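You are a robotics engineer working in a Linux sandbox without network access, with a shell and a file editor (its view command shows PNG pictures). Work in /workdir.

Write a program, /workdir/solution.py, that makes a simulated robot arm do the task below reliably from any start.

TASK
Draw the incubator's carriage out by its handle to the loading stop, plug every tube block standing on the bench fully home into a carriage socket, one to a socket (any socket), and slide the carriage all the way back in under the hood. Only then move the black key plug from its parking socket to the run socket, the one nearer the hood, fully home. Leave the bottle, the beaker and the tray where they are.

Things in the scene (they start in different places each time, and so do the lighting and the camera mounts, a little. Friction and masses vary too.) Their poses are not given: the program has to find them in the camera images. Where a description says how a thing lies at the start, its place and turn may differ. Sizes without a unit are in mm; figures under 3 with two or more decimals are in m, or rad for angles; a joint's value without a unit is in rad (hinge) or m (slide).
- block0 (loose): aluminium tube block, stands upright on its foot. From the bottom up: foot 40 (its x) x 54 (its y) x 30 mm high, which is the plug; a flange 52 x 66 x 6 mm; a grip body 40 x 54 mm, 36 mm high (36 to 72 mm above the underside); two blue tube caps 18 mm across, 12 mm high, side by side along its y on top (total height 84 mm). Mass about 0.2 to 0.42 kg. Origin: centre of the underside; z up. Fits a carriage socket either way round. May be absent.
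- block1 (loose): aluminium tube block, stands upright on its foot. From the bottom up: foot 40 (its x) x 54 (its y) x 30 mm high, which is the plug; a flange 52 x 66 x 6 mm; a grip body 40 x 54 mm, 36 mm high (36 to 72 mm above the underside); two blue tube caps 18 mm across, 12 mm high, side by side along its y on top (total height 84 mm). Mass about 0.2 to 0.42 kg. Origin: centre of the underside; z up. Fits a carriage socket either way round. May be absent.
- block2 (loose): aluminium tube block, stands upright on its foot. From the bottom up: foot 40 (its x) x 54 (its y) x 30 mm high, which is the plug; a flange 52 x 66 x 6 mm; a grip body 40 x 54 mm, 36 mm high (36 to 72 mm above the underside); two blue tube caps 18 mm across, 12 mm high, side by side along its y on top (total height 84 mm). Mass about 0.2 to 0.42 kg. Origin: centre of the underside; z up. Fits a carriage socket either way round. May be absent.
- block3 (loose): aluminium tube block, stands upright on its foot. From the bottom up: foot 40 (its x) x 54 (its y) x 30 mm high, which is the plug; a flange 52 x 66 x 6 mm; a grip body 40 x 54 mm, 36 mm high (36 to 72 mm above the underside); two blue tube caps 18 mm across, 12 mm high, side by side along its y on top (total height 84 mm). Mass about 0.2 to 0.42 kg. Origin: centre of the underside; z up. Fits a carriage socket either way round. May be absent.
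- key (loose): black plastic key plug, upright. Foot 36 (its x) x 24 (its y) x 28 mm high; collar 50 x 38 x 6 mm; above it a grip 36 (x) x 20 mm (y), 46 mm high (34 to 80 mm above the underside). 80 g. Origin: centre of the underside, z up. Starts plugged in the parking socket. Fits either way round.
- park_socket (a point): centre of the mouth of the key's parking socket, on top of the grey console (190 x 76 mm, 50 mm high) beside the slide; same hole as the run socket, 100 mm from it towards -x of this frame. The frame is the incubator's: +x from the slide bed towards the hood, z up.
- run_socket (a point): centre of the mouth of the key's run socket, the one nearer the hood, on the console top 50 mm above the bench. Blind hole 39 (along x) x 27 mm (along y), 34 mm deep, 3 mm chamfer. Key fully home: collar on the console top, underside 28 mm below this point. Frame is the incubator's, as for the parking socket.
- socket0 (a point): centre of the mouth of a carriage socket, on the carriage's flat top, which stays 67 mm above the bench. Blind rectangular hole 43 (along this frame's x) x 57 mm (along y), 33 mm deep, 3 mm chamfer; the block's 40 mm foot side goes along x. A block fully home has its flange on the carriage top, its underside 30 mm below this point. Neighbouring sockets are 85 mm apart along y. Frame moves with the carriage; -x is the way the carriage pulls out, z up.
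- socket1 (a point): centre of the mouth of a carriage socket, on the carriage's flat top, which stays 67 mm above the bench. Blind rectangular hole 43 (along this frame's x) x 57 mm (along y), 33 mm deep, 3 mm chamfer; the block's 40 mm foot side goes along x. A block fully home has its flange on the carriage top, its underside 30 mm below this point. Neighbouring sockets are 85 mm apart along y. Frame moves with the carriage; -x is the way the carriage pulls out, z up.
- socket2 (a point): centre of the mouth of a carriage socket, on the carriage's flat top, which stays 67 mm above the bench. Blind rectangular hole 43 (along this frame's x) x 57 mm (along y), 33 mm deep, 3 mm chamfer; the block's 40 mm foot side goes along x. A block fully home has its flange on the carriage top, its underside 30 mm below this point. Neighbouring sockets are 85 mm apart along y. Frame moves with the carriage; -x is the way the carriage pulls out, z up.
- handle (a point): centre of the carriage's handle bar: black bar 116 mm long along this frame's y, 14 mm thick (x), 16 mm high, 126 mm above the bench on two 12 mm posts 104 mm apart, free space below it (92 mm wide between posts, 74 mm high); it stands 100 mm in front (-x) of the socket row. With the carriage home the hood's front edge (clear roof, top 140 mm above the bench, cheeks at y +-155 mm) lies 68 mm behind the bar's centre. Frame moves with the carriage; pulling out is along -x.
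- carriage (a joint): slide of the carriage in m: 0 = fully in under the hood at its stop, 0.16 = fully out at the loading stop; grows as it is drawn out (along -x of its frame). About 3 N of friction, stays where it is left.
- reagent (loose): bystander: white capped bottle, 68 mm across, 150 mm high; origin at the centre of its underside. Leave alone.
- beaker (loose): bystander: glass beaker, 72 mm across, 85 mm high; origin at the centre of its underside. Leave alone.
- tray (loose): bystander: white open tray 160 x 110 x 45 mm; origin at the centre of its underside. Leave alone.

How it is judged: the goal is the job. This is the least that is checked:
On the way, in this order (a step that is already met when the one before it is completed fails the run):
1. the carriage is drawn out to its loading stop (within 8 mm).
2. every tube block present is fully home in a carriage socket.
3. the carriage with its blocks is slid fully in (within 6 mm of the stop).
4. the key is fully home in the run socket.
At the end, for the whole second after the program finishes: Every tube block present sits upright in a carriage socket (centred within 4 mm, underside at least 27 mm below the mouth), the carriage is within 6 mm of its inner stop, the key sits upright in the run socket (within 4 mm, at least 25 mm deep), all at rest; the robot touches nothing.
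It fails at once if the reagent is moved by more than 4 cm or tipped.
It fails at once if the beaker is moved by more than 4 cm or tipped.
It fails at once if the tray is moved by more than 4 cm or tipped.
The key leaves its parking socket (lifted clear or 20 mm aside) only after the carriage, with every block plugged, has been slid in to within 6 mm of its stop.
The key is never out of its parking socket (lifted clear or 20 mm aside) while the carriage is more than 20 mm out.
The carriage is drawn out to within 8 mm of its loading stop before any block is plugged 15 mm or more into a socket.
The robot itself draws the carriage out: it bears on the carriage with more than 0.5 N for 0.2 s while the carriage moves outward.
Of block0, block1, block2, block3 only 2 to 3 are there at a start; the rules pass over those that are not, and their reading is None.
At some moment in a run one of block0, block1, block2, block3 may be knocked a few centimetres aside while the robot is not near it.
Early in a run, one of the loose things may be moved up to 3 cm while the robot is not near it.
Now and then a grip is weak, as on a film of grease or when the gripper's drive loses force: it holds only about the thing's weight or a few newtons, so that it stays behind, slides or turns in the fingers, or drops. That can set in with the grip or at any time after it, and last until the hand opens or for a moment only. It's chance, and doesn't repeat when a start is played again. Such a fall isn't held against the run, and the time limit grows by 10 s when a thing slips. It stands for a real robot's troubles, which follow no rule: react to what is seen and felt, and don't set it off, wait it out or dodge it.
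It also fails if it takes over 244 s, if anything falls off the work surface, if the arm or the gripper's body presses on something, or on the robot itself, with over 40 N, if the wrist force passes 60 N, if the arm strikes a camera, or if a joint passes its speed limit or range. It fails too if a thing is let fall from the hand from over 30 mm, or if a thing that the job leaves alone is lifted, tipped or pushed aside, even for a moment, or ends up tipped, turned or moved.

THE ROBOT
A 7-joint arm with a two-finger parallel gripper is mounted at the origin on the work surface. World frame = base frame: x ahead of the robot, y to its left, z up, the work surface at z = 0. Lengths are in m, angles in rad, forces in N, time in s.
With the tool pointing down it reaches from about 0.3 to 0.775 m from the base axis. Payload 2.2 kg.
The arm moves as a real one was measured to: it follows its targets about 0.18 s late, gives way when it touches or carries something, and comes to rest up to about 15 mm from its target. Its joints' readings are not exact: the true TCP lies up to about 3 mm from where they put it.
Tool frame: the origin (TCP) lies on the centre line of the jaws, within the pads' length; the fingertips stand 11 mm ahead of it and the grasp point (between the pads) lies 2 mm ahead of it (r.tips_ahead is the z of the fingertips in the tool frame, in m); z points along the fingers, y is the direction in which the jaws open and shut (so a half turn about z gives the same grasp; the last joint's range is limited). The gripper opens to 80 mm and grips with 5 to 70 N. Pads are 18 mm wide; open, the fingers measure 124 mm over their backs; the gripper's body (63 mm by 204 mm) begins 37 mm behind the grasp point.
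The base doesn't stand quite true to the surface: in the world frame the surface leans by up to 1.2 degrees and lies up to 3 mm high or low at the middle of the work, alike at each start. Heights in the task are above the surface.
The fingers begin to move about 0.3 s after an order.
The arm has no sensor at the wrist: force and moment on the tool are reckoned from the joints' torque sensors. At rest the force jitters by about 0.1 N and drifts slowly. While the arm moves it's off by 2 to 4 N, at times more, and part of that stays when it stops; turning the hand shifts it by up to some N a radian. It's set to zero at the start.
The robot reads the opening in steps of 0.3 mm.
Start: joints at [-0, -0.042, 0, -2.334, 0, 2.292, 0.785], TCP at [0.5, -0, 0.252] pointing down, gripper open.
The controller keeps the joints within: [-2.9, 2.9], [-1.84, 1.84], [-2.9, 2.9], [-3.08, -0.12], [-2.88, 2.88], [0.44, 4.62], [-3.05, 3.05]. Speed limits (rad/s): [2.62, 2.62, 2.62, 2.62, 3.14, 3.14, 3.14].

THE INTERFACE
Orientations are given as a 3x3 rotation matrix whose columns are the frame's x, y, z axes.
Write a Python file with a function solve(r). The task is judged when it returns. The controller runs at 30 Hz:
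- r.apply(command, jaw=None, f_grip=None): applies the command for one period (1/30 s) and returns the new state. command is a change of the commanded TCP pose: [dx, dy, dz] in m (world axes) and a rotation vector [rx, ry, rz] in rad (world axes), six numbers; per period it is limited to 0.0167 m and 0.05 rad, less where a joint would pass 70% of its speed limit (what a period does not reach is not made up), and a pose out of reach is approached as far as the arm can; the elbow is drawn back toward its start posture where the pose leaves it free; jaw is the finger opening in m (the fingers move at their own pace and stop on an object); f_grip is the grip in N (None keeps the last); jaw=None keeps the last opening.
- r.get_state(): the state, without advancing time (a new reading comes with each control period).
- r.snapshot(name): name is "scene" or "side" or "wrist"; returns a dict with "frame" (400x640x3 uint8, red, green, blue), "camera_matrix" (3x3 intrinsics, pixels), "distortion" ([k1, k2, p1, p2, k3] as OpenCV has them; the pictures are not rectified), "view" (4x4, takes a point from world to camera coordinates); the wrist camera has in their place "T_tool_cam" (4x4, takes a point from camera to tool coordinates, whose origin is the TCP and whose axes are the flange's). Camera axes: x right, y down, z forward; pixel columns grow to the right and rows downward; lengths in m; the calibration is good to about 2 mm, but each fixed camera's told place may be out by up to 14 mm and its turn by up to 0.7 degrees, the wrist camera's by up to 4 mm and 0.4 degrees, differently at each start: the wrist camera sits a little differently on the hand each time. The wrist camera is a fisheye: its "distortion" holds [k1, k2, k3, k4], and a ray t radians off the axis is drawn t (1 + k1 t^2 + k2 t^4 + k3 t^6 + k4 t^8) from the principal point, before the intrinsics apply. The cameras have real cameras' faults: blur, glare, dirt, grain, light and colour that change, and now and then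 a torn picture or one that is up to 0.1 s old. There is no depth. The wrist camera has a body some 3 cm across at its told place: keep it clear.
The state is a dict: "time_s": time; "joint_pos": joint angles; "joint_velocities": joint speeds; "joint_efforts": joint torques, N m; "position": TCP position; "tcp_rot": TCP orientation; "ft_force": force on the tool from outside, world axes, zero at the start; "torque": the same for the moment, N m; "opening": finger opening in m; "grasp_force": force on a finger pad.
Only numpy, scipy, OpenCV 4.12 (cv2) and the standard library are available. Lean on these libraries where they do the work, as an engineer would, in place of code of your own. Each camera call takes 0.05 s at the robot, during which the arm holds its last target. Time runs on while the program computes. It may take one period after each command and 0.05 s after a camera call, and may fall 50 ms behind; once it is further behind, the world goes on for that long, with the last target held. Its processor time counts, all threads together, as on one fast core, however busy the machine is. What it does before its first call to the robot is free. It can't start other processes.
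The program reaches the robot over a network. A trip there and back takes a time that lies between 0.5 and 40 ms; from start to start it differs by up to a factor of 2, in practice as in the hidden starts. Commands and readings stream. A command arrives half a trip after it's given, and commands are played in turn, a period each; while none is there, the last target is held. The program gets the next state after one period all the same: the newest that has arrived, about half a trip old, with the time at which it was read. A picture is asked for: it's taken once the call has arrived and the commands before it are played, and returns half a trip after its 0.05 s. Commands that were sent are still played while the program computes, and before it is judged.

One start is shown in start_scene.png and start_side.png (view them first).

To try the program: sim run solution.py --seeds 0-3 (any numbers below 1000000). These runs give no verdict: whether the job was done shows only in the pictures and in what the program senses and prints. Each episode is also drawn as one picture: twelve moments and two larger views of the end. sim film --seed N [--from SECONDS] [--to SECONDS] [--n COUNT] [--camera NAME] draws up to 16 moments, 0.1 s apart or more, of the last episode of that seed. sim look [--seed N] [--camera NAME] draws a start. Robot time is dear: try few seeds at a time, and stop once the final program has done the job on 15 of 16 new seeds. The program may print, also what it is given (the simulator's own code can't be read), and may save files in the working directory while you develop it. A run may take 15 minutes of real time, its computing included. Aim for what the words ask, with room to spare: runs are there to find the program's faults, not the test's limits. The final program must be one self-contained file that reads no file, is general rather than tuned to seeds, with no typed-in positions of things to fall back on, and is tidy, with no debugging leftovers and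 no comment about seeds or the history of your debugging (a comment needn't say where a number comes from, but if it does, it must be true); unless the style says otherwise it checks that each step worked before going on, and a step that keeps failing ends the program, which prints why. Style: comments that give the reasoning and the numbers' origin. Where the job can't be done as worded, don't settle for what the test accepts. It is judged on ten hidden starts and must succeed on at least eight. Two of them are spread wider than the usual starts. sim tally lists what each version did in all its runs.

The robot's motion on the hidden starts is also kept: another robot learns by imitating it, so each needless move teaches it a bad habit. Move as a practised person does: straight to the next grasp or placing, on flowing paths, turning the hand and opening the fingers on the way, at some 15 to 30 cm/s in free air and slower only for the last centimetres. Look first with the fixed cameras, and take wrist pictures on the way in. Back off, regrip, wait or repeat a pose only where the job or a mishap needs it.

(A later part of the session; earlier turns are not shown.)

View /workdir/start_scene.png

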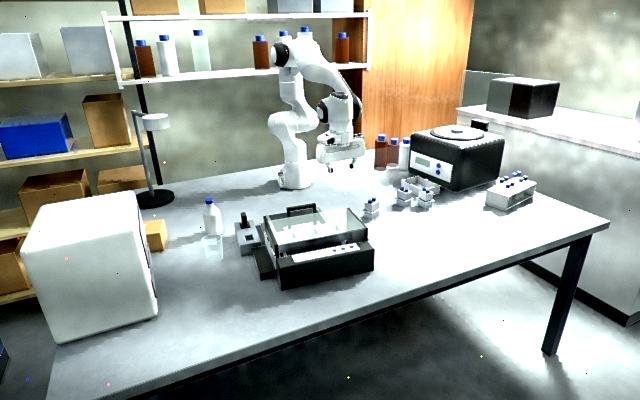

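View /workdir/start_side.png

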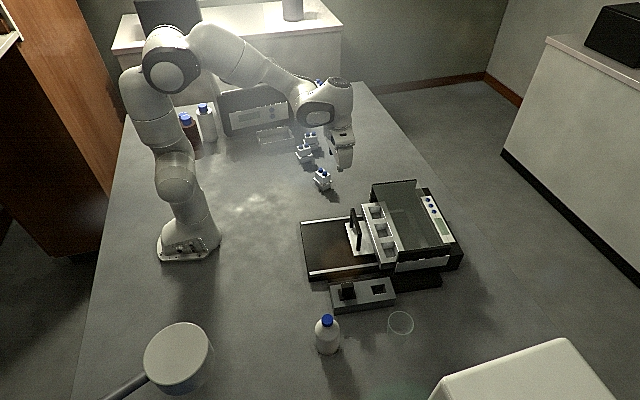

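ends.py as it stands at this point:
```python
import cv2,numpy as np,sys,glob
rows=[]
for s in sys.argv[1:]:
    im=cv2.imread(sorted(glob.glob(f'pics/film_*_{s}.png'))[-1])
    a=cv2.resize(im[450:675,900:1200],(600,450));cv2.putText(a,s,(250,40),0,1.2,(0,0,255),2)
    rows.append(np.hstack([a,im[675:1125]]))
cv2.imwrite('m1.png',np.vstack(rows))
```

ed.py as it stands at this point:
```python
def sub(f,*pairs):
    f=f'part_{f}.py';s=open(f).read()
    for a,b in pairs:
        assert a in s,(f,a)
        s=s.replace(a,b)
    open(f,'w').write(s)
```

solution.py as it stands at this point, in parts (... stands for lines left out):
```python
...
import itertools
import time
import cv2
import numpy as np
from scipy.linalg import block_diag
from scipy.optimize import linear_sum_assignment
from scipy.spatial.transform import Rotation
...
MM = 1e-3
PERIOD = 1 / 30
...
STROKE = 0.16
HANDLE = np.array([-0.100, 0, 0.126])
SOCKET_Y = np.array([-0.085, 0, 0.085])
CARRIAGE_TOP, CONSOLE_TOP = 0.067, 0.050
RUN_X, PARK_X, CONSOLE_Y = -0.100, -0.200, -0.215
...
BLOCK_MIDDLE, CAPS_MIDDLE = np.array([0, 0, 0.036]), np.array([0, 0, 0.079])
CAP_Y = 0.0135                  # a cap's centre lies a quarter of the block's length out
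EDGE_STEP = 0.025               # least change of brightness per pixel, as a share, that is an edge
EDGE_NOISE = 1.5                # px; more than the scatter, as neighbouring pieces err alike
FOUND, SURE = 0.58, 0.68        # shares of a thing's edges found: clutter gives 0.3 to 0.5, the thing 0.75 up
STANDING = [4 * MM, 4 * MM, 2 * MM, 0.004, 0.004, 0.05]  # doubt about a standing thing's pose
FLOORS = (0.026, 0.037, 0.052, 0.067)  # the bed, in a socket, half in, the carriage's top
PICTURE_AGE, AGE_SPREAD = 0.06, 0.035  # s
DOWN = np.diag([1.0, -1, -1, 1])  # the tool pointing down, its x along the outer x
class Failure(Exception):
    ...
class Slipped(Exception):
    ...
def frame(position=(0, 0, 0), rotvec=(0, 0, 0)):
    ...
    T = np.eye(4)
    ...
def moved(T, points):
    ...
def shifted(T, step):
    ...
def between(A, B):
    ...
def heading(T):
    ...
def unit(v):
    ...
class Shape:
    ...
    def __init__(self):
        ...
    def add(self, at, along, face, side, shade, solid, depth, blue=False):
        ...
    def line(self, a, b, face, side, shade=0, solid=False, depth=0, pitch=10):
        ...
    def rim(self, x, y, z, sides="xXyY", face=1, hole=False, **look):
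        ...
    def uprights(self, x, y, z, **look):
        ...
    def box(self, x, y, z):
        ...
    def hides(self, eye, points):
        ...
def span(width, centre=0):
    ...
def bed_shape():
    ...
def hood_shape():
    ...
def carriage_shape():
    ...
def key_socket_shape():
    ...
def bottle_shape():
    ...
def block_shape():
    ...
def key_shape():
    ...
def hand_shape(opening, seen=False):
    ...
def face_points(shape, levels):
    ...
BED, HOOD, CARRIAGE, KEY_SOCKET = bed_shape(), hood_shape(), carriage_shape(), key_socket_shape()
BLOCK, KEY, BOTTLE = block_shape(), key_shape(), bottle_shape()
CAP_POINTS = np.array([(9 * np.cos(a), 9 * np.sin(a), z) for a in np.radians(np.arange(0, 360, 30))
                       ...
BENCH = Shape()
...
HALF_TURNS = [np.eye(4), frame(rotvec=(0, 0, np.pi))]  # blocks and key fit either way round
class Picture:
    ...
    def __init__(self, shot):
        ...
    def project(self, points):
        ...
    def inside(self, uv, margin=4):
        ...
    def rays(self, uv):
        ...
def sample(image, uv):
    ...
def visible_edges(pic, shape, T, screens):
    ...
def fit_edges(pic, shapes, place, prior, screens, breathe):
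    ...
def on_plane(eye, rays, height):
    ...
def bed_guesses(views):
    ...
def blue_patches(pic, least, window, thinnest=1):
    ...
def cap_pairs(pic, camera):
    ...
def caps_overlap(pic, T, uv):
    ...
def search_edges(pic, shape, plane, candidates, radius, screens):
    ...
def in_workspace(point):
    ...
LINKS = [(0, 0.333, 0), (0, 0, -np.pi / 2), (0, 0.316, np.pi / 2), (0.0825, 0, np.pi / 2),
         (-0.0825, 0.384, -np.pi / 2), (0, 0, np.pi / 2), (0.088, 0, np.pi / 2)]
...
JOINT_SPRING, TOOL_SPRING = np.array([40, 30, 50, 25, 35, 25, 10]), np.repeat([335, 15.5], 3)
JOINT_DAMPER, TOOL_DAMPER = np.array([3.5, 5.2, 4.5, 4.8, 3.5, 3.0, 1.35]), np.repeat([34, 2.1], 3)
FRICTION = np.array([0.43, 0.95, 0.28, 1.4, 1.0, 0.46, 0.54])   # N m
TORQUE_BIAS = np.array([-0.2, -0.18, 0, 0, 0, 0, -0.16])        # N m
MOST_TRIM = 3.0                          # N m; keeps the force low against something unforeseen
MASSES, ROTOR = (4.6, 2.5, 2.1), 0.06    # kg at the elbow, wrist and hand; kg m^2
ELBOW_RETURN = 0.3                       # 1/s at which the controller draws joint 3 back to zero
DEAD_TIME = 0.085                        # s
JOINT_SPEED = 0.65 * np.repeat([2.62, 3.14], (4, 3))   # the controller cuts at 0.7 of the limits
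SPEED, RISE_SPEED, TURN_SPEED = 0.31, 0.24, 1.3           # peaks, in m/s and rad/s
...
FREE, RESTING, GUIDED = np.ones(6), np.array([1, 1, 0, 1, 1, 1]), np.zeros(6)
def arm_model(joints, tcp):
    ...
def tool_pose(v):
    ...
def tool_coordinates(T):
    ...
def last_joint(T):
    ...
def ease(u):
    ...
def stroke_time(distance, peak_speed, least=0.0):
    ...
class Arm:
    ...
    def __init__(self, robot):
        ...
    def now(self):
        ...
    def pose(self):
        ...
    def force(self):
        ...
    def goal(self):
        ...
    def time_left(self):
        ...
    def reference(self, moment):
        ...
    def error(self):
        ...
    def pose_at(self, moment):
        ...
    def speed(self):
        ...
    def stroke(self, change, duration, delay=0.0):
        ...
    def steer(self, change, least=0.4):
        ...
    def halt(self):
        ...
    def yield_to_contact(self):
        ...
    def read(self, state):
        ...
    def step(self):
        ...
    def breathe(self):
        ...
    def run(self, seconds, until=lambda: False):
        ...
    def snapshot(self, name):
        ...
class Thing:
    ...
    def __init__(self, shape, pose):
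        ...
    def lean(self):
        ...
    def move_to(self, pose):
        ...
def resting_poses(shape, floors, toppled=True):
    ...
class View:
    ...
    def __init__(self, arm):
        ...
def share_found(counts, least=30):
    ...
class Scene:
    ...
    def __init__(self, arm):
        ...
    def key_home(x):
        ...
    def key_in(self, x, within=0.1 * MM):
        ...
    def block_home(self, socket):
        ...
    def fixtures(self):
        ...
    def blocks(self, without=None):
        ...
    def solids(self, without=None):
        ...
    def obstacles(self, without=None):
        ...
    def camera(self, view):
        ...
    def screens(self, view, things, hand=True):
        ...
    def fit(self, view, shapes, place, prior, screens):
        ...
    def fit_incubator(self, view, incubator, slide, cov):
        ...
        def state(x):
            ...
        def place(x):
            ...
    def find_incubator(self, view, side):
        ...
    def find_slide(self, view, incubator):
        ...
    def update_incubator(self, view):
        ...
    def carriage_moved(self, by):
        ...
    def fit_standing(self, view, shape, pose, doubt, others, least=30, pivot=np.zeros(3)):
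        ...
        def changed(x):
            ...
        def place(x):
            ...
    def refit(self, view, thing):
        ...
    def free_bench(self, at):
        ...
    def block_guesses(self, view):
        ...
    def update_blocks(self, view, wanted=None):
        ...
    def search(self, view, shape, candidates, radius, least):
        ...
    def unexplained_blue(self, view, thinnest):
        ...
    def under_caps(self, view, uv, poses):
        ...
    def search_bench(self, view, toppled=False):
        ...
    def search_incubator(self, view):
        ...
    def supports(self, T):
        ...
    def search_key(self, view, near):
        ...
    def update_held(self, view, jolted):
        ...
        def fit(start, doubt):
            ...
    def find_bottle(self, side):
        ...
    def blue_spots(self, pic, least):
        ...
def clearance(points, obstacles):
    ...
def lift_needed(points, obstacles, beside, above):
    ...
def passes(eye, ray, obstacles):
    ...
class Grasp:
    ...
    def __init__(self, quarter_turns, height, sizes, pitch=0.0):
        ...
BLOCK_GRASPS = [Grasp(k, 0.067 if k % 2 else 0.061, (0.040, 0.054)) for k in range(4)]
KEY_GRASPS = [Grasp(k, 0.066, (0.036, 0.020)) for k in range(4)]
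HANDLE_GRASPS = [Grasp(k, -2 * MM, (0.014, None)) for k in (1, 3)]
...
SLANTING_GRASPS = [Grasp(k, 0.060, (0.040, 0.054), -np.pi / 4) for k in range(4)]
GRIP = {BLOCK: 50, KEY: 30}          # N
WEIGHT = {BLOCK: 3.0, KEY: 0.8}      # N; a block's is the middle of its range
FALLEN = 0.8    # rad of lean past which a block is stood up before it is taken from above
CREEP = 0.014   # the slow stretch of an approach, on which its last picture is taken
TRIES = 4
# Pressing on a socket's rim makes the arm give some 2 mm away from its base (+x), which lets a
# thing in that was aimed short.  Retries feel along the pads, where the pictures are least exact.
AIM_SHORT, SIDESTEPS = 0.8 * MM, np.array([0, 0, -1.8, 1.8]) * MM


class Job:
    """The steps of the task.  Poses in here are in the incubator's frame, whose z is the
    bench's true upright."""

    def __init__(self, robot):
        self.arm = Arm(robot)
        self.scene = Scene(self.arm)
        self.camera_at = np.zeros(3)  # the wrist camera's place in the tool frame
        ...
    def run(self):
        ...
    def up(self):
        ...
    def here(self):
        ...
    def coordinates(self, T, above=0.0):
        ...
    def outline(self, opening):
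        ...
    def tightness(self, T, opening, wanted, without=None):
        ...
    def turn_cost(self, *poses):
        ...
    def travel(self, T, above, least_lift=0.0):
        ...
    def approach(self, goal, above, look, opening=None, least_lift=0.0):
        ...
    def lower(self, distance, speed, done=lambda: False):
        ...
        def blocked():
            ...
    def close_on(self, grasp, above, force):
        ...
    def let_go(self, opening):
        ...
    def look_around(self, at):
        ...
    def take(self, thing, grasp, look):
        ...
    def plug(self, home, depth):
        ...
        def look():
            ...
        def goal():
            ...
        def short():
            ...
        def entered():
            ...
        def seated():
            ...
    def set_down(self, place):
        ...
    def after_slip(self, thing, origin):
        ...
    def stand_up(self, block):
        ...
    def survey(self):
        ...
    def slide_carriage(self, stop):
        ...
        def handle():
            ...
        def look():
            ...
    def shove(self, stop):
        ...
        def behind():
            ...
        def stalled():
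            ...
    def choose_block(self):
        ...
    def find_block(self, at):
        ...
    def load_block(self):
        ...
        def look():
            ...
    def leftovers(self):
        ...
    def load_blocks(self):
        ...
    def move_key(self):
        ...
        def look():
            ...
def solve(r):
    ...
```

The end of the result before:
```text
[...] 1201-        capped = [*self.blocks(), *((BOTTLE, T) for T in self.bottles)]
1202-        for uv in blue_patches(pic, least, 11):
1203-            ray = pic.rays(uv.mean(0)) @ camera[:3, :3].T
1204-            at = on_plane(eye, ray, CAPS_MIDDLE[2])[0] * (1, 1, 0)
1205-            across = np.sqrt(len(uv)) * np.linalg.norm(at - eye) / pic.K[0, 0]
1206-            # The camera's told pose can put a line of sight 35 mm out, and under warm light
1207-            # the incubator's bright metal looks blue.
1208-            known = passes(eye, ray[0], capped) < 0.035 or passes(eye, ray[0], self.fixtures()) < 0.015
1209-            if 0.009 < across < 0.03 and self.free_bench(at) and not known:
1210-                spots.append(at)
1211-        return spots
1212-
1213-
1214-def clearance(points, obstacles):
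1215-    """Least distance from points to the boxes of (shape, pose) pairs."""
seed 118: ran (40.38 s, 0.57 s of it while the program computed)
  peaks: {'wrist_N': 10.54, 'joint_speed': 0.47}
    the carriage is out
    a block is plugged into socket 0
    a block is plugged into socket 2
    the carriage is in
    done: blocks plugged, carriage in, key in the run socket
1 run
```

```bash
cd /workdir; export OPENBLAS_NUM_THREADS=1; md5sum solution.py; sim run solution.py --seeds 120-123 | sed 's/ (forces smoothed.*limit)//' | grep -v -e drawn -e printed; python3 ends.py 120 121 122 123
```

View /workdir/m1.png

```text
dc701709276b494621673062ff30a93d  solution.py
seed 120: ran (50.33 s, 0.97 s of it while the program computed)
  peaks: {'wrist_N': 11.15, 'joint_speed': 0.38}
    the carriage is out
    a block is 28 mm from where it was last seen
    a block is plugged into socket 0
    a block is plugged into socket 1
    a block is plugged into socket 2
    the carriage is in
    done: blocks plugged, carriage in, key in the run socket
seed 121: ran (48.43 s, 0.44 s of it while the program computed)
  peaks: {'wrist_N': 11.29, 'joint_speed': 0.42}
    the carriage is out
    a block is plugged into socket 0
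    a block is plugged into socket 1
    a block is plugged into socket 2
    the carriage is in
    done: blocks plugged, carriage in, key in the run socket
seed 122: ran (45.73 s, 0.68 s of it while the program computed)
  peaks: {'wrist_N': 12.95, 'joint_speed': 0.47}
    the carriage is out
    a block is plugged into socket 0
    caught on the socket's rim
    caught on the socket's rim
    a block is plugged into socket 2
    the carriage is in
    done: blocks plugged, carriage in, key in the run socket
seed 123: ran (37.81 s, 0.41 s of it while the program computed)
  peaks: {'wrist_N': 11.8, 'joint_speed': 0.58}
    the carriage is out
    a block is plugged into socket 0
    a block is plugged into socket 2
    the carriage is in
    done: blocks plugged, carriage in, key in the run socket
4 run
```

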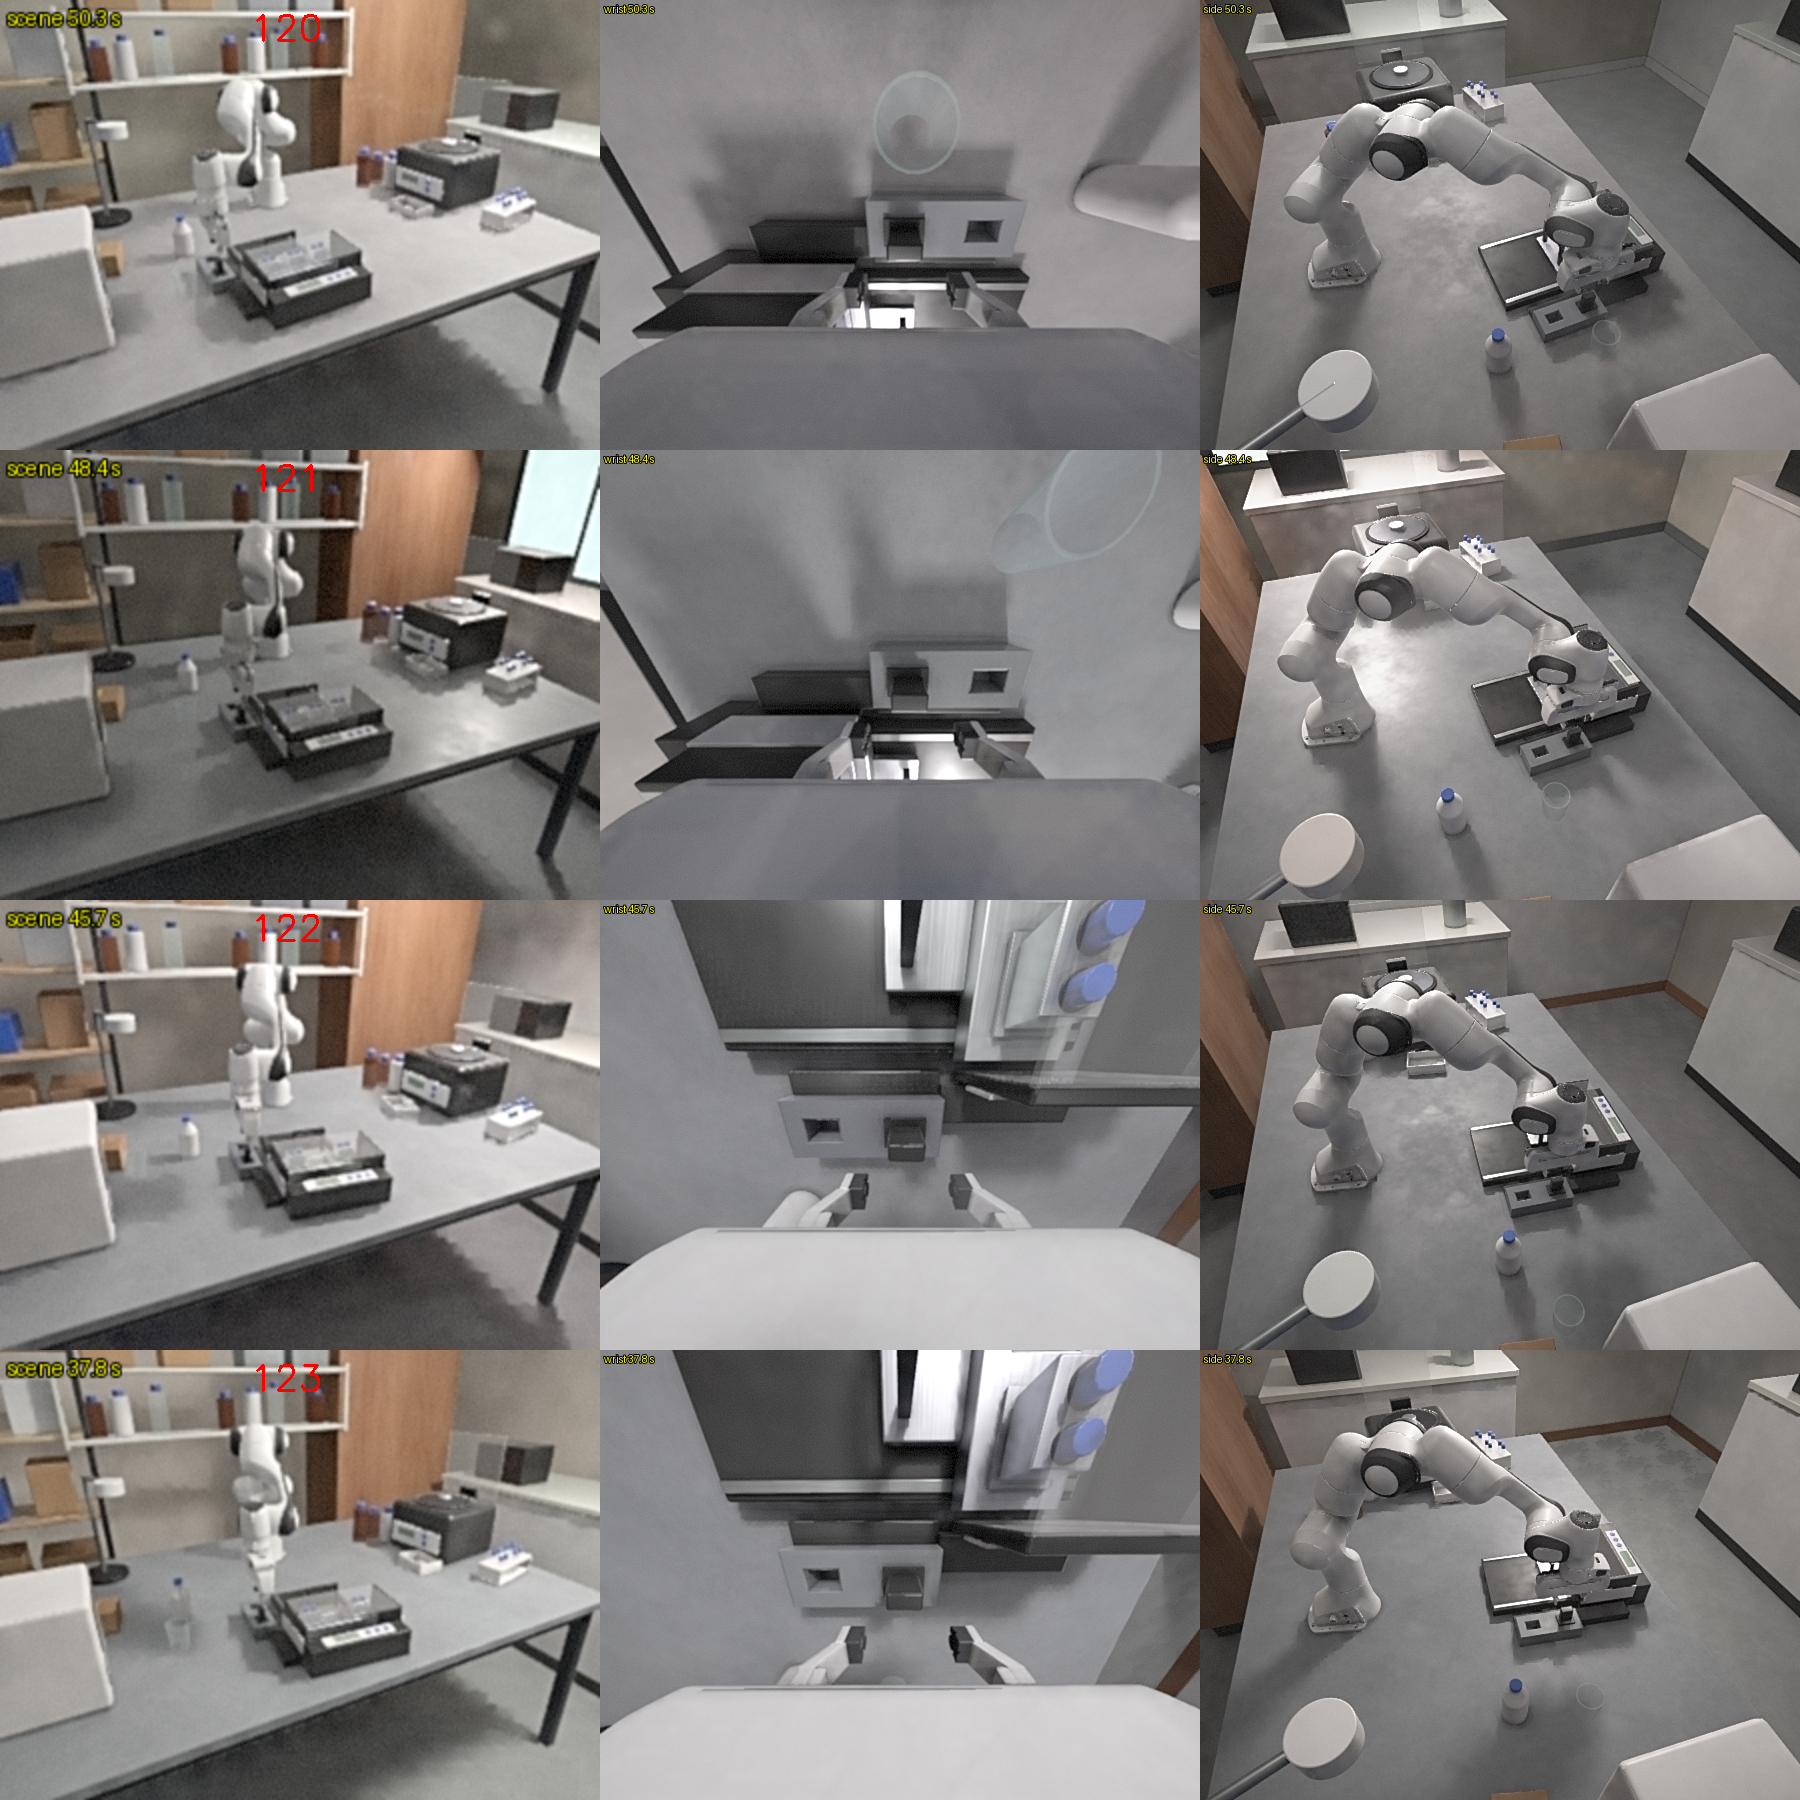

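```bash
cd /workdir; sim film --seed 122 --from 21 --to 32 --n 12 --camera wrist; sim film --seed 119 --from 31 --to 41 --n 12 --camera wrist
```

```text
picture: /workdir/pics/part_6_122.png
picture: /workdir/pics/part_7_119.png
```

View /workdir/pics/part_6_122.png

View /workdir/pics/part_7_119.png

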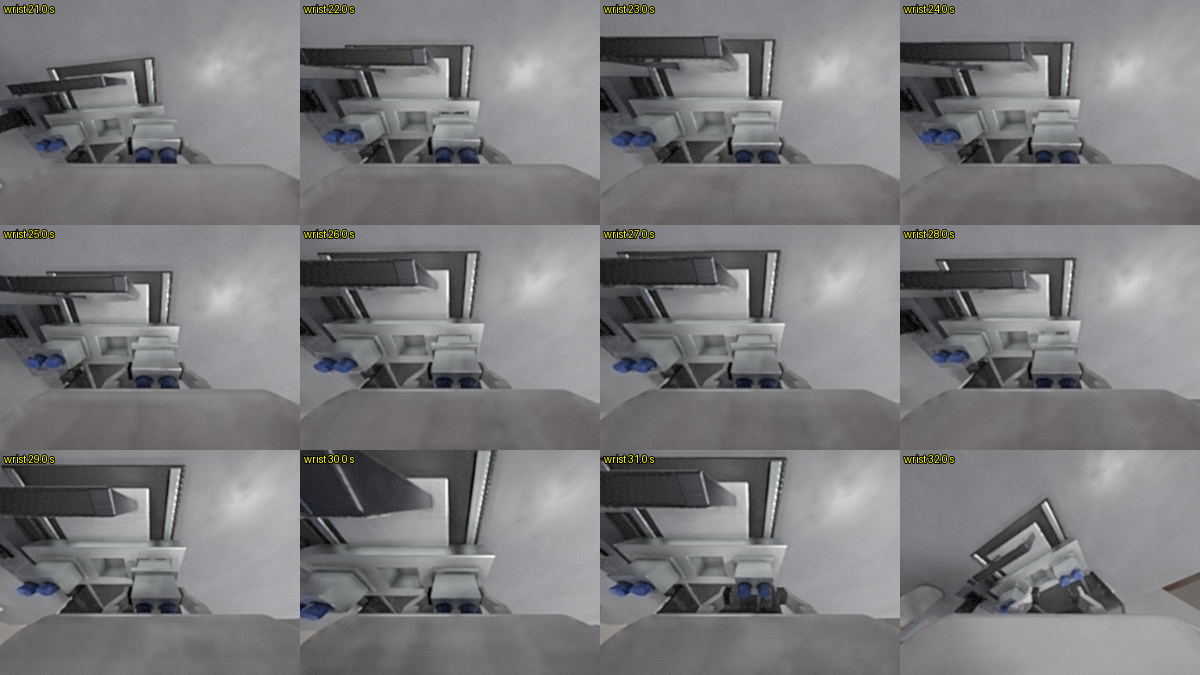

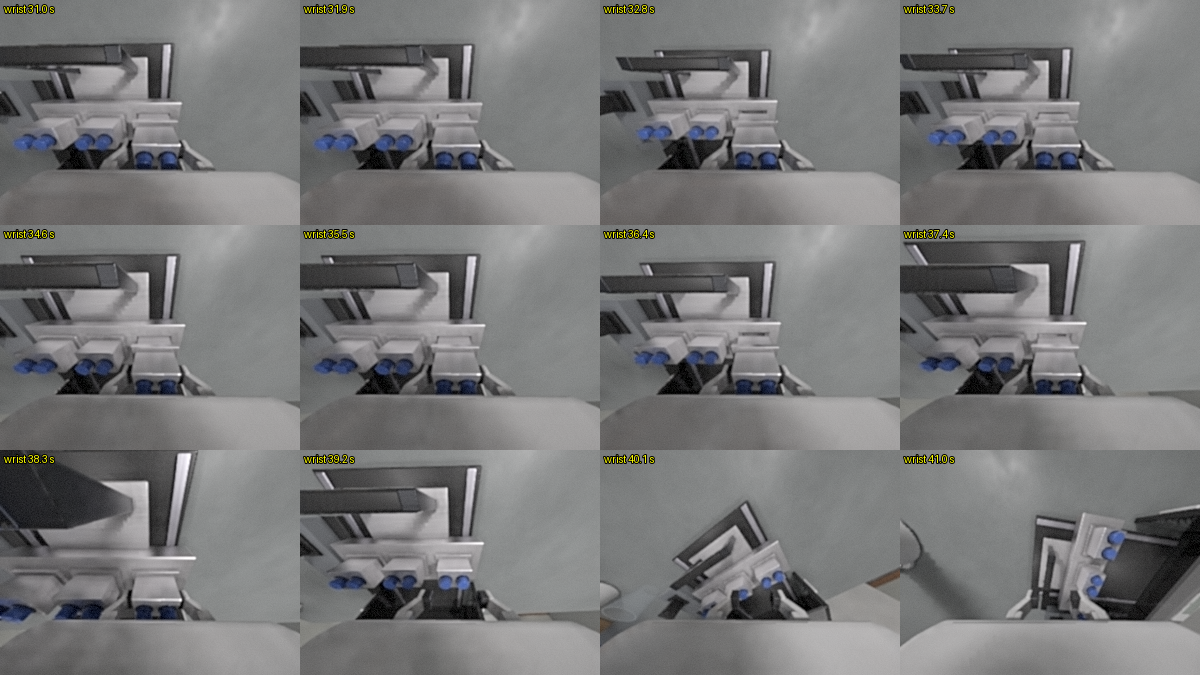

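```bash
cd /workdir; export OPENBLAS_NUM_THREADS=1; cat entry.py; cat txt.py; python3 - <<'E'
import pickle,numpy as np
S=pickle.load(open('data/start_3.pkl','rb'))
for a in S:
    if a['name']=='wrist': print(np.round(a['T_tool_cam'],3))
E
python3 txt.py 109 0 60 | grep -e rim -e choose -e lowered -e "seen short" -e held; grep -n "def update_held" -A50 solution.py
```

```text
import pickle,numpy as np,re,sys
np.set_printoptions(suppress=True,precision=1,linewidth=200)
for s in sys.argv[1:]:
    L,S,F,T=pickle.load(open(f'data/run_{s}.pkl','rb'));t=np.array([l['time_s'] for l in L])
    for k,x in enumerate(T):
        if 'lowered' in x:
            h=[y for y in T[:k] if 'hover' in y][-1];t0=float(h.split()[0]);t1=float(x.split()[0])
            W=[l for l in L if t0<=l['time_s']<=t1];z0=W[-1]['position'][2]+.030
            i=min(range(len(W)),key=lambda i:abs(W[i]['position'][2]-z0-.002));l=W[i]
            lag=max(w['position'][2]-w['exp'][2] for w in W if w['exp'][2]>z0-.018) if W[0]['exp'][2]>z0 else 0
            print(s,'%.1f'%t1,'hover',(W[0]['position']-W[0]['exp'][:3])*1e3,'entry',(l['position']-l['exp'][:3])*1e3,'q3v %.3f'%l['joint_velocities'][2],'lag %.1f'%(lag*1e3),h[h.index('['):][:22],[y for y in T[k:] if 'seen short' in y][0][12:])
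import pickle,sys
L,S,F,T=pickle.load(open(f'data/run_{sys.argv[1]}.pkl','rb'))
a,b=(float(sys.argv[2]),float(sys.argv[3])) if len(sys.argv)>3 else (0,999)
print('\n'.join(t for t in T if a<=float(t.split()[0])<=b))
[[ 0.001 -0.931 -0.366  0.08 ]
 [ 1.     0.001  0.    -0.006]
 [ 0.    -0.366  0.931 -0.08 ]
 [ 0.     0.     0.     1.   ]]
  6.03 choose cost 3.18 blk [-126.  319.    0.] lean 0.00 of 3 grasp 0 socket 0
 11.77   held[7] [96 61] 0.64 dx [ 0.3  2.4 -2.1  1.3  3.9 -6.4] at [ 1.6  2.3 61.5] grip 49.4
 12.70   held[8] [96 62] 0.65 dx [ 0.2  2.4 -1.9  1.7  6.  -5.4] at [ 1.6  2.3 61.7] grip 49.4
 14.33 lowered short -0.4 off [ 1.5  0.3 -0.4  3.9 -3.  -1.5] force [ 2.3 -1.3 -0.2] err [ 2.1  0.1  3.6  3.7 -3.2 -1.5]
 14.33   held[9] [80 51] 0.64 dx [-0.   1.4 -2.   2.3  8.  -3.6] at [ 1.5  1.3 61.6] grip 49.4
 14.33 seen short -0.5 off [ 0.6 -1.5 -0.5  1.   1.  -3.7]
 14.77 choose cost 3.83 blk [-189.  426.    0.] lean 0.00 of 2 grasp 0 socket 1
 21.87   held[13] [108  87] 0.81 dx [  1.2   1.9   0.3  -2.2 -12.1   4.3] at [ 1.6  2.1 63.5] grip 50.0
 22.83   held[14] [108  85] 0.79 dx [  1.2   1.9   0.3  -1.9 -11.2   4.4] at [ 1.7  2.  63.5] grip 50.0
 24.37 lowered short 0.1 off [ 0.9 -0.7  0.1  1.9 -2.1 -0.3] force [ 1.4 -1.2 -2.3] err [ 1.5 -0.8  4.1  1.8 -2.2 -0.3]
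 24.37   held[15] [92 74] 0.80 dx [ 1.   1.9  0.7 -1.7 -3.8  5.4] at [ 2.   2.  63.8] grip 50.0
 24.37 seen short -0.6 off [ 0.3 -1.4 -0.6  0.   6.7 -1.1]
 24.80 choose cost 4.98 blk [-353.  311.    1.] lean 0.00 of 1 grasp 2 socket 2
 30.73   held[18] [96 89] 0.93 dx [ 0.4  1.9 -1.5 -2.9  1.6  4.9] at [ 0.1  2.1 61.3] grip 50.0
 31.57   held[19] [96 91] 0.95 dx [ 0.5  1.9 -1.6 -1.8  2.4  4.2] at [ 0.2  2.  61.2] grip 50.0
 33.07 lowered short -0.3 off [-0.1 -0.7 -0.3  7.  -2.1 -4.7] force [-0.2  1.  -0. ] err [ 0.5 -1.1  3.7  6.9 -2.5 -4.6]
 33.07   held[20] [72 68] 0.94 dx [ 0.5  1.  -1.5 -1.9  2.5  3.6] at [ 0.3  1.1 61.3] grip 50.0
 33.07 seen short -0.4 off [ 0.   0.2 -0.4  6.6 -2.3 -3.3]
 44.17   held[27] [36 18] 0.50 dx [-0.1  0.1  0.  -0.1 -0.5  0.1] at [-0.6  0.1 68.1] grip 30.0
 44.27   held[27] [36 31] 0.86 dx [ -1.2   0.4   0.9  -0.7 -11.    0.4] at [-2.4  0.4 69.1] grip 30.0
 45.60 lowered short -0.4 off [ 0.1 -0.5 -0.4 -4.4 -0.7  1. ] force [ 1.3  1.8 -1.9] err [ 0.8 -0.1  3.6 -4.4 -0.5  1. ]
 45.60   held[28] [30 21] 0.70 dx [-0.6  0.1 -0.5 -0.2 -0.7  0.1] at [-1.1  0.1 67.7] grip 30.0
 45.60 seen short 0.6 off [  0.2  -2.1   0.6 -14.3  -0.7   1.5]
1152:    def update_held(self, view, jolted):
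1153-        """Measure how the held thing sits in the fingers; tells whether it was found there.
1154-
1155-        Each fit starts afresh from how it was gripped: its distance from the camera is weakly
1156-        seen, and would wander if one fit were built on another.
1157-        """
1158-        thing = self.held
1159-        to_camera = np.linalg.inv(view.pic.told @ self.mount)
1160-        screens = self.screens(view, self.solids(), hand=False)
1161-
1162-        def fit(start, doubt):
1163-            x, _, counts = self.fit(view, [thing.shape], lambda x: [to_camera @ frame(x[:3], x[3:]) @ start],
1164-                                    np.diag(np.square(doubt)), screens)
1165-            return share_found(counts), frame(x[:3], x[3:]) @ start
1166-
1167-        share, pose = fit(self.gripped, [2 * MM, 1.2 * MM, 2 * MM, 0.007, 0.015, 0.01])
1168-        # Where it was gripped it fits to about 0.9.  A weak grip lets it slide along the pads and
1169-        # turn about the jaws' axis; another way of sitting is believed if it fits clearly better.
1170-        enough, margin = (0.85, 0.06) if jolted else (0.75 if view.sharp else FOUND, 0.1)
1171-        if share < enough:
1172-            other = max((fit(frame((0, 0, slid * MM), (0, turned, 0)) @ self.gripped,
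1173-                             [2 * MM, 1 * MM, 2.5 * MM, 0.004, 0.03, 0.005])
1174-                         for slid in (-5, 0, 5, 10, 16) for turned in (-0.14, -0.07, 0, 0.07, 0.14)),
1175-                        key=lambda f: f[0])
1176-            if other[0] > max(share + margin, SURE):
1177-                share, pose = other
1178-                self.gripped = pose
1179-        if share > FOUND:
1180-            thing.pose = pose
1181-        return share > FOUND
1182-
1183-    # ---- the fixed cameras
1184-
1185-    def find_bottle(self, side):
1186-        """The bottle's cap is a large and very blue patch, 140 mm up at its middle.  It is
1187-        sought only around the console: further off, a block's two caps could pass for it."""
1188-        camera = np.linalg.inv(self.incubator) @ side.told
1189-        eye, self.bottles = camera[:3, 3], []
1190-        for uv in blue_patches(side, 0.25, 25):
1191-            at = on_plane(eye, side.rays(uv.mean(0)) @ camera[:3, :3].T, 0.14)[0]
1192-            across = np.sqrt(len(uv)) * np.linalg.norm(at - eye) / side.K[0, 0]
1193-            if (0.022 < across < 0.06 and np.linalg.norm(at[:2] - (PARK_X, CONSOLE_Y)) < 0.36
1194-                    and clearance([(*at[:2], 0.02)], self.obstacles()) > 0.015):
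1195-                self.bottles.append(frame((*at[:2], 0)))
1196-
1197-    def blue_spots(self, pic, least):
1198-        """Places on the free bench where a fixed camera sees blue of the size of a block's caps."""
1199-        camera = np.linalg.inv(self.incubator) @ pic.told
1200-        eye, spots = camera[:3, 3], []
1201-        capped = [*self.blocks(), *((BOTTLE, T) for T in self.bottles)]
1202-        for uv in blue_patches(pic, least, 11):
```

```bash
cd /workdir; export OPENBLAS_NUM_THREADS=1; cat > cfg.py <<'E'
import pickle,numpy as np,re,glob
np.set_printoptions(suppress=True,precision=1,linewidth=200)
R=[]
for f in sorted(glob.glob('data/run_*.pkl'),key=lambda f:int(re.findall(r'\d+',f)[0])):
    try: L,S,F,T=pickle.load(open(f,'rb'))
    except Exception as e: continue
    t=np.array([l['time_s'] for l in L]);prev=''
    for k,x in enumerate(T):
        if ('lowered' in x or 'rim' in x) and 'off' in x:
            l=L[np.argmin(abs(t-float(x.split()[0])))];tx=l['tcp_rot'][:,0]
            g=lambda s:np.array(re.search(r'off \[([^\]]*)\]',s)[1].split(),float)
            seen=[y for y in T[k:k+8] if 'seen short' in y and 'off' in y]
            kind='key' if l['opening']<.038 else 'blk'
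            R.append((kind,int(np.round(tx[0])),int(np.round(tx[1])),f[9:-4],x.split()[0],'RIM' if 'rim' in x else '',g(x)[:2],g(seen[0])[:2] if seen else np.zeros(2)*np.nan,np.round(l['position'][:2]*1e3)))
for key in sorted({r[:3] for r in R}):
    Q=[r for r in R if r[:3]==key];ok=[r for r in Q if not r[5]]
    print(key,len(Q),'lowered',np.median([r[6] for r in ok],0),np.std([r[6] for r in ok],0),'seen',np.nanmedian([r[7] for r in ok],0),np.nanstd([r[7] for r in ok],0))
    for r in Q:
        if r[5] or key[1]==-1: print('    ',*r[3:])
E
python3 cfg.py; grep -n "def between" -A6 solution.py
```

```text
('blk', -1, 0) 22 lowered [1.1 0.3] [0.7 1. ] seen [ 0.3 -0.5] [1. 1.]
     2 13.55  [0.7 0.6] [ 1.2 -0.3] [ 540. -147.]
     2 23.75  [1.8 2.2] [1.3 1.3] [551. -62.]
     6 13.55  [1.8 2.5] [0.4 1.5] [ 474. -135.]
     6 23.46  [1.1 0.3] [ 0.8 -0.6] [480.  34.]
     7 22.33  [ 0.6 -0.3] [ 0.2 -0.4] [559.  58.]
     12 12.16  [-0.4 -0. ] [-2.5 -0.9] [ 494. -186.]
     12 20.52  [1.1 2.5] [0.1 1.4] [505. -99.]
     12 30.02  [0.8 1.7] [0.3 1.9] [516. -15.]
     13 13.63  [1.8 1.5] [0.1 0. ] [ 529. -149.]
     13 22.83  [1.6 1.9] [-0.4  1.2] [536. -63.]
     16 38.14  [ 1.6 -0.5] [ 0.8 -0.9] [547. -51.]
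     17 14.14  [1.4 0.3] [ 1.4 -0.3] [ 561. -172.]
     17 24.20  [1.1 0.2] [ 1.2 -0.3] [568.  -2.]
     18 15.83  [ 2.5 -0.5] [-0.3 -1.2] [ 564. -149.]
     19 14.02  [ 1.  -0.2] [ 1.1 -0.1] [ 548. -199.]
     21 21.49  [1.3 0.6] [ 0.3 -0.9] [ 532. -256.]
     23 34.30  [ 0.5 -0.6] [ 0.8 -1.4] [547. -90.]
     23 54.57  [0.1 0.4] [ 2.8 -1.6] [ 526. -259.]
     102 14.92  [0.1 0.3] [-0.  -0.5] [ 543. -207.]
     109 14.33  [1.5 0.3] [ 0.6 -1.5] [ 524. -139.]
     109 24.37  [ 0.9 -0.7] [ 0.3 -1.4] [529. -54.]
     110 39.05  [ 0.3 -0.3] [-1.2 -0.5] [547. -70.]
('blk', 0, 1) 1 lowered [0.9 1. ] [0. 0.] seen [ 0.9 -0.2] [0. 0.]
('blk', 1, 0) 49 lowered [0.2 0.4] [0.7 0.9] seen [ 0.1 -0.3] [1.1 0.9]
     14 15.25 RIM [ 1.3 -0.1] [nan nan] [ 591. -185.]
     22 16.75 RIM [ 0.5 -0.1] [nan nan] [ 553. -186.]
     25 35.59 RIM [0.3 0.2] [nan nan] [496.  -0.]
     110 15.03 RIM [-1.2  0.2] [nan nan] [ 543. -240.]
('key', 0, -1) 28 lowered [-0.3 -0.5] [0.4 1. ] seen [-0.3 -2. ] [0.4 1. ]
     4 42.35 RIM [ 0.4 -0.9] [nan nan] [ 600. -342.]
     4 45.38 RIM [ 0.3 -0. ] [nan nan] [ 600. -341.]
     25 51.30 RIM [ 0.3 -0.1] [nan nan] [ 543. -297.]
     25 54.67 RIM [-0.7 -1.1] [nan nan] [ 542. -297.]
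     25 57.67 RIM [-0.1  1.2] [nan nan] [ 543. -295.]
     25 60.67 RIM [-0.7 -2.9] [nan nan] [ 542. -299.]
     25 70.64 RIM [-0.2 -1.3] [nan nan] [ 542. -304.]
('key', 0, 1) 11 lowered [ 0.1 -0.1] [0.2 0.3] seen [ 0.1 -0.7] [0.3 0.8]
75:def between(A, B):
76-    """The six-vector that takes pose A to pose B."""
77-    turn = Rotation.from_matrix(B[:3, :3] @ A[:3, :3].T).as_rotvec()
78-    return np.r_[B[:3, 3] - A[:3, 3], turn]
79-
80-
81-def heading(T):
```

```bash
cd /workdir; export OPENBLAS_NUM_THREADS=1; python3 - <<'E'
from ed import sub
sub('job',
('''# thing in that was aimed short.  Retries feel along the pads, where the pictures are least exact.
AIM_SHORT, SIDESTEPS = 0.8 * MM, np.array([0, 0, -1.8, 1.8]) * MM
''','''# thing in that was aimed short.
AIM_SHORT = 0.4 * MM
# Shifts along the pads (tool x) of each attempt.  The pictures are least exact that way, and a
# held thing tends to lie a little nearer the camera (+x) than they show.
SIDESTEPS = np.array([-0.4, -1.8, 1.4, -2.8]) * MM
'''))
E
python3 build.py; md5sum solution.py; sim run solution.py --seeds 124-127 | sed 's/ (forces smoothed.*limit)//' | grep -v -e drawn -e printed; python3 ends.py 124 125 126 127
```

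View /workdir/m1.png

```text
a65e8509591b618bb77546c97275b4a0  solution.py
seed 124: ran (48.39 s, 0.72 s of it while the program computed)
  peaks: {'wrist_N': 11.57, 'joint_speed': 0.58}
    the carriage is out
    a block is plugged into socket 0
    a block is plugged into socket 1
    a block is plugged into socket 2
    the carriage is in
    done: blocks plugged, carriage in, key in the run socket
seed 125: ran (48.02 s, 0.4 s of it while the program computed)
  peaks: {'wrist_N': 10.58, 'joint_speed': 0.53}
    the carriage is out
    a block is plugged into socket 0
    a block is plugged into socket 1
    a block is plugged into socket 2
    the carriage is in
    done: blocks plugged, carriage in, key in the run socket
seed 126: ran (40.18 s, 0.55 s of it while the program computed)
  peaks: {'wrist_N': 12.48, 'joint_speed': 0.52}
    the carriage is out
    a block is plugged into socket 0
    a block is plugged into socket 2
    the carriage is in
    done: blocks plugged, carriage in, key in the run socket
seed 127: ran (51.31 s, 0.49 s of it while the program computed)
  peaks: {'wrist_N': 12.09, 'joint_speed': 0.53}
    the carriage is out
    a block is plugged into socket 0
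    a block is plugged into socket 1
    a block is plugged into socket 2
    the carriage is in
    done: blocks plugged, carriage in, key in the run socket
4 run
```

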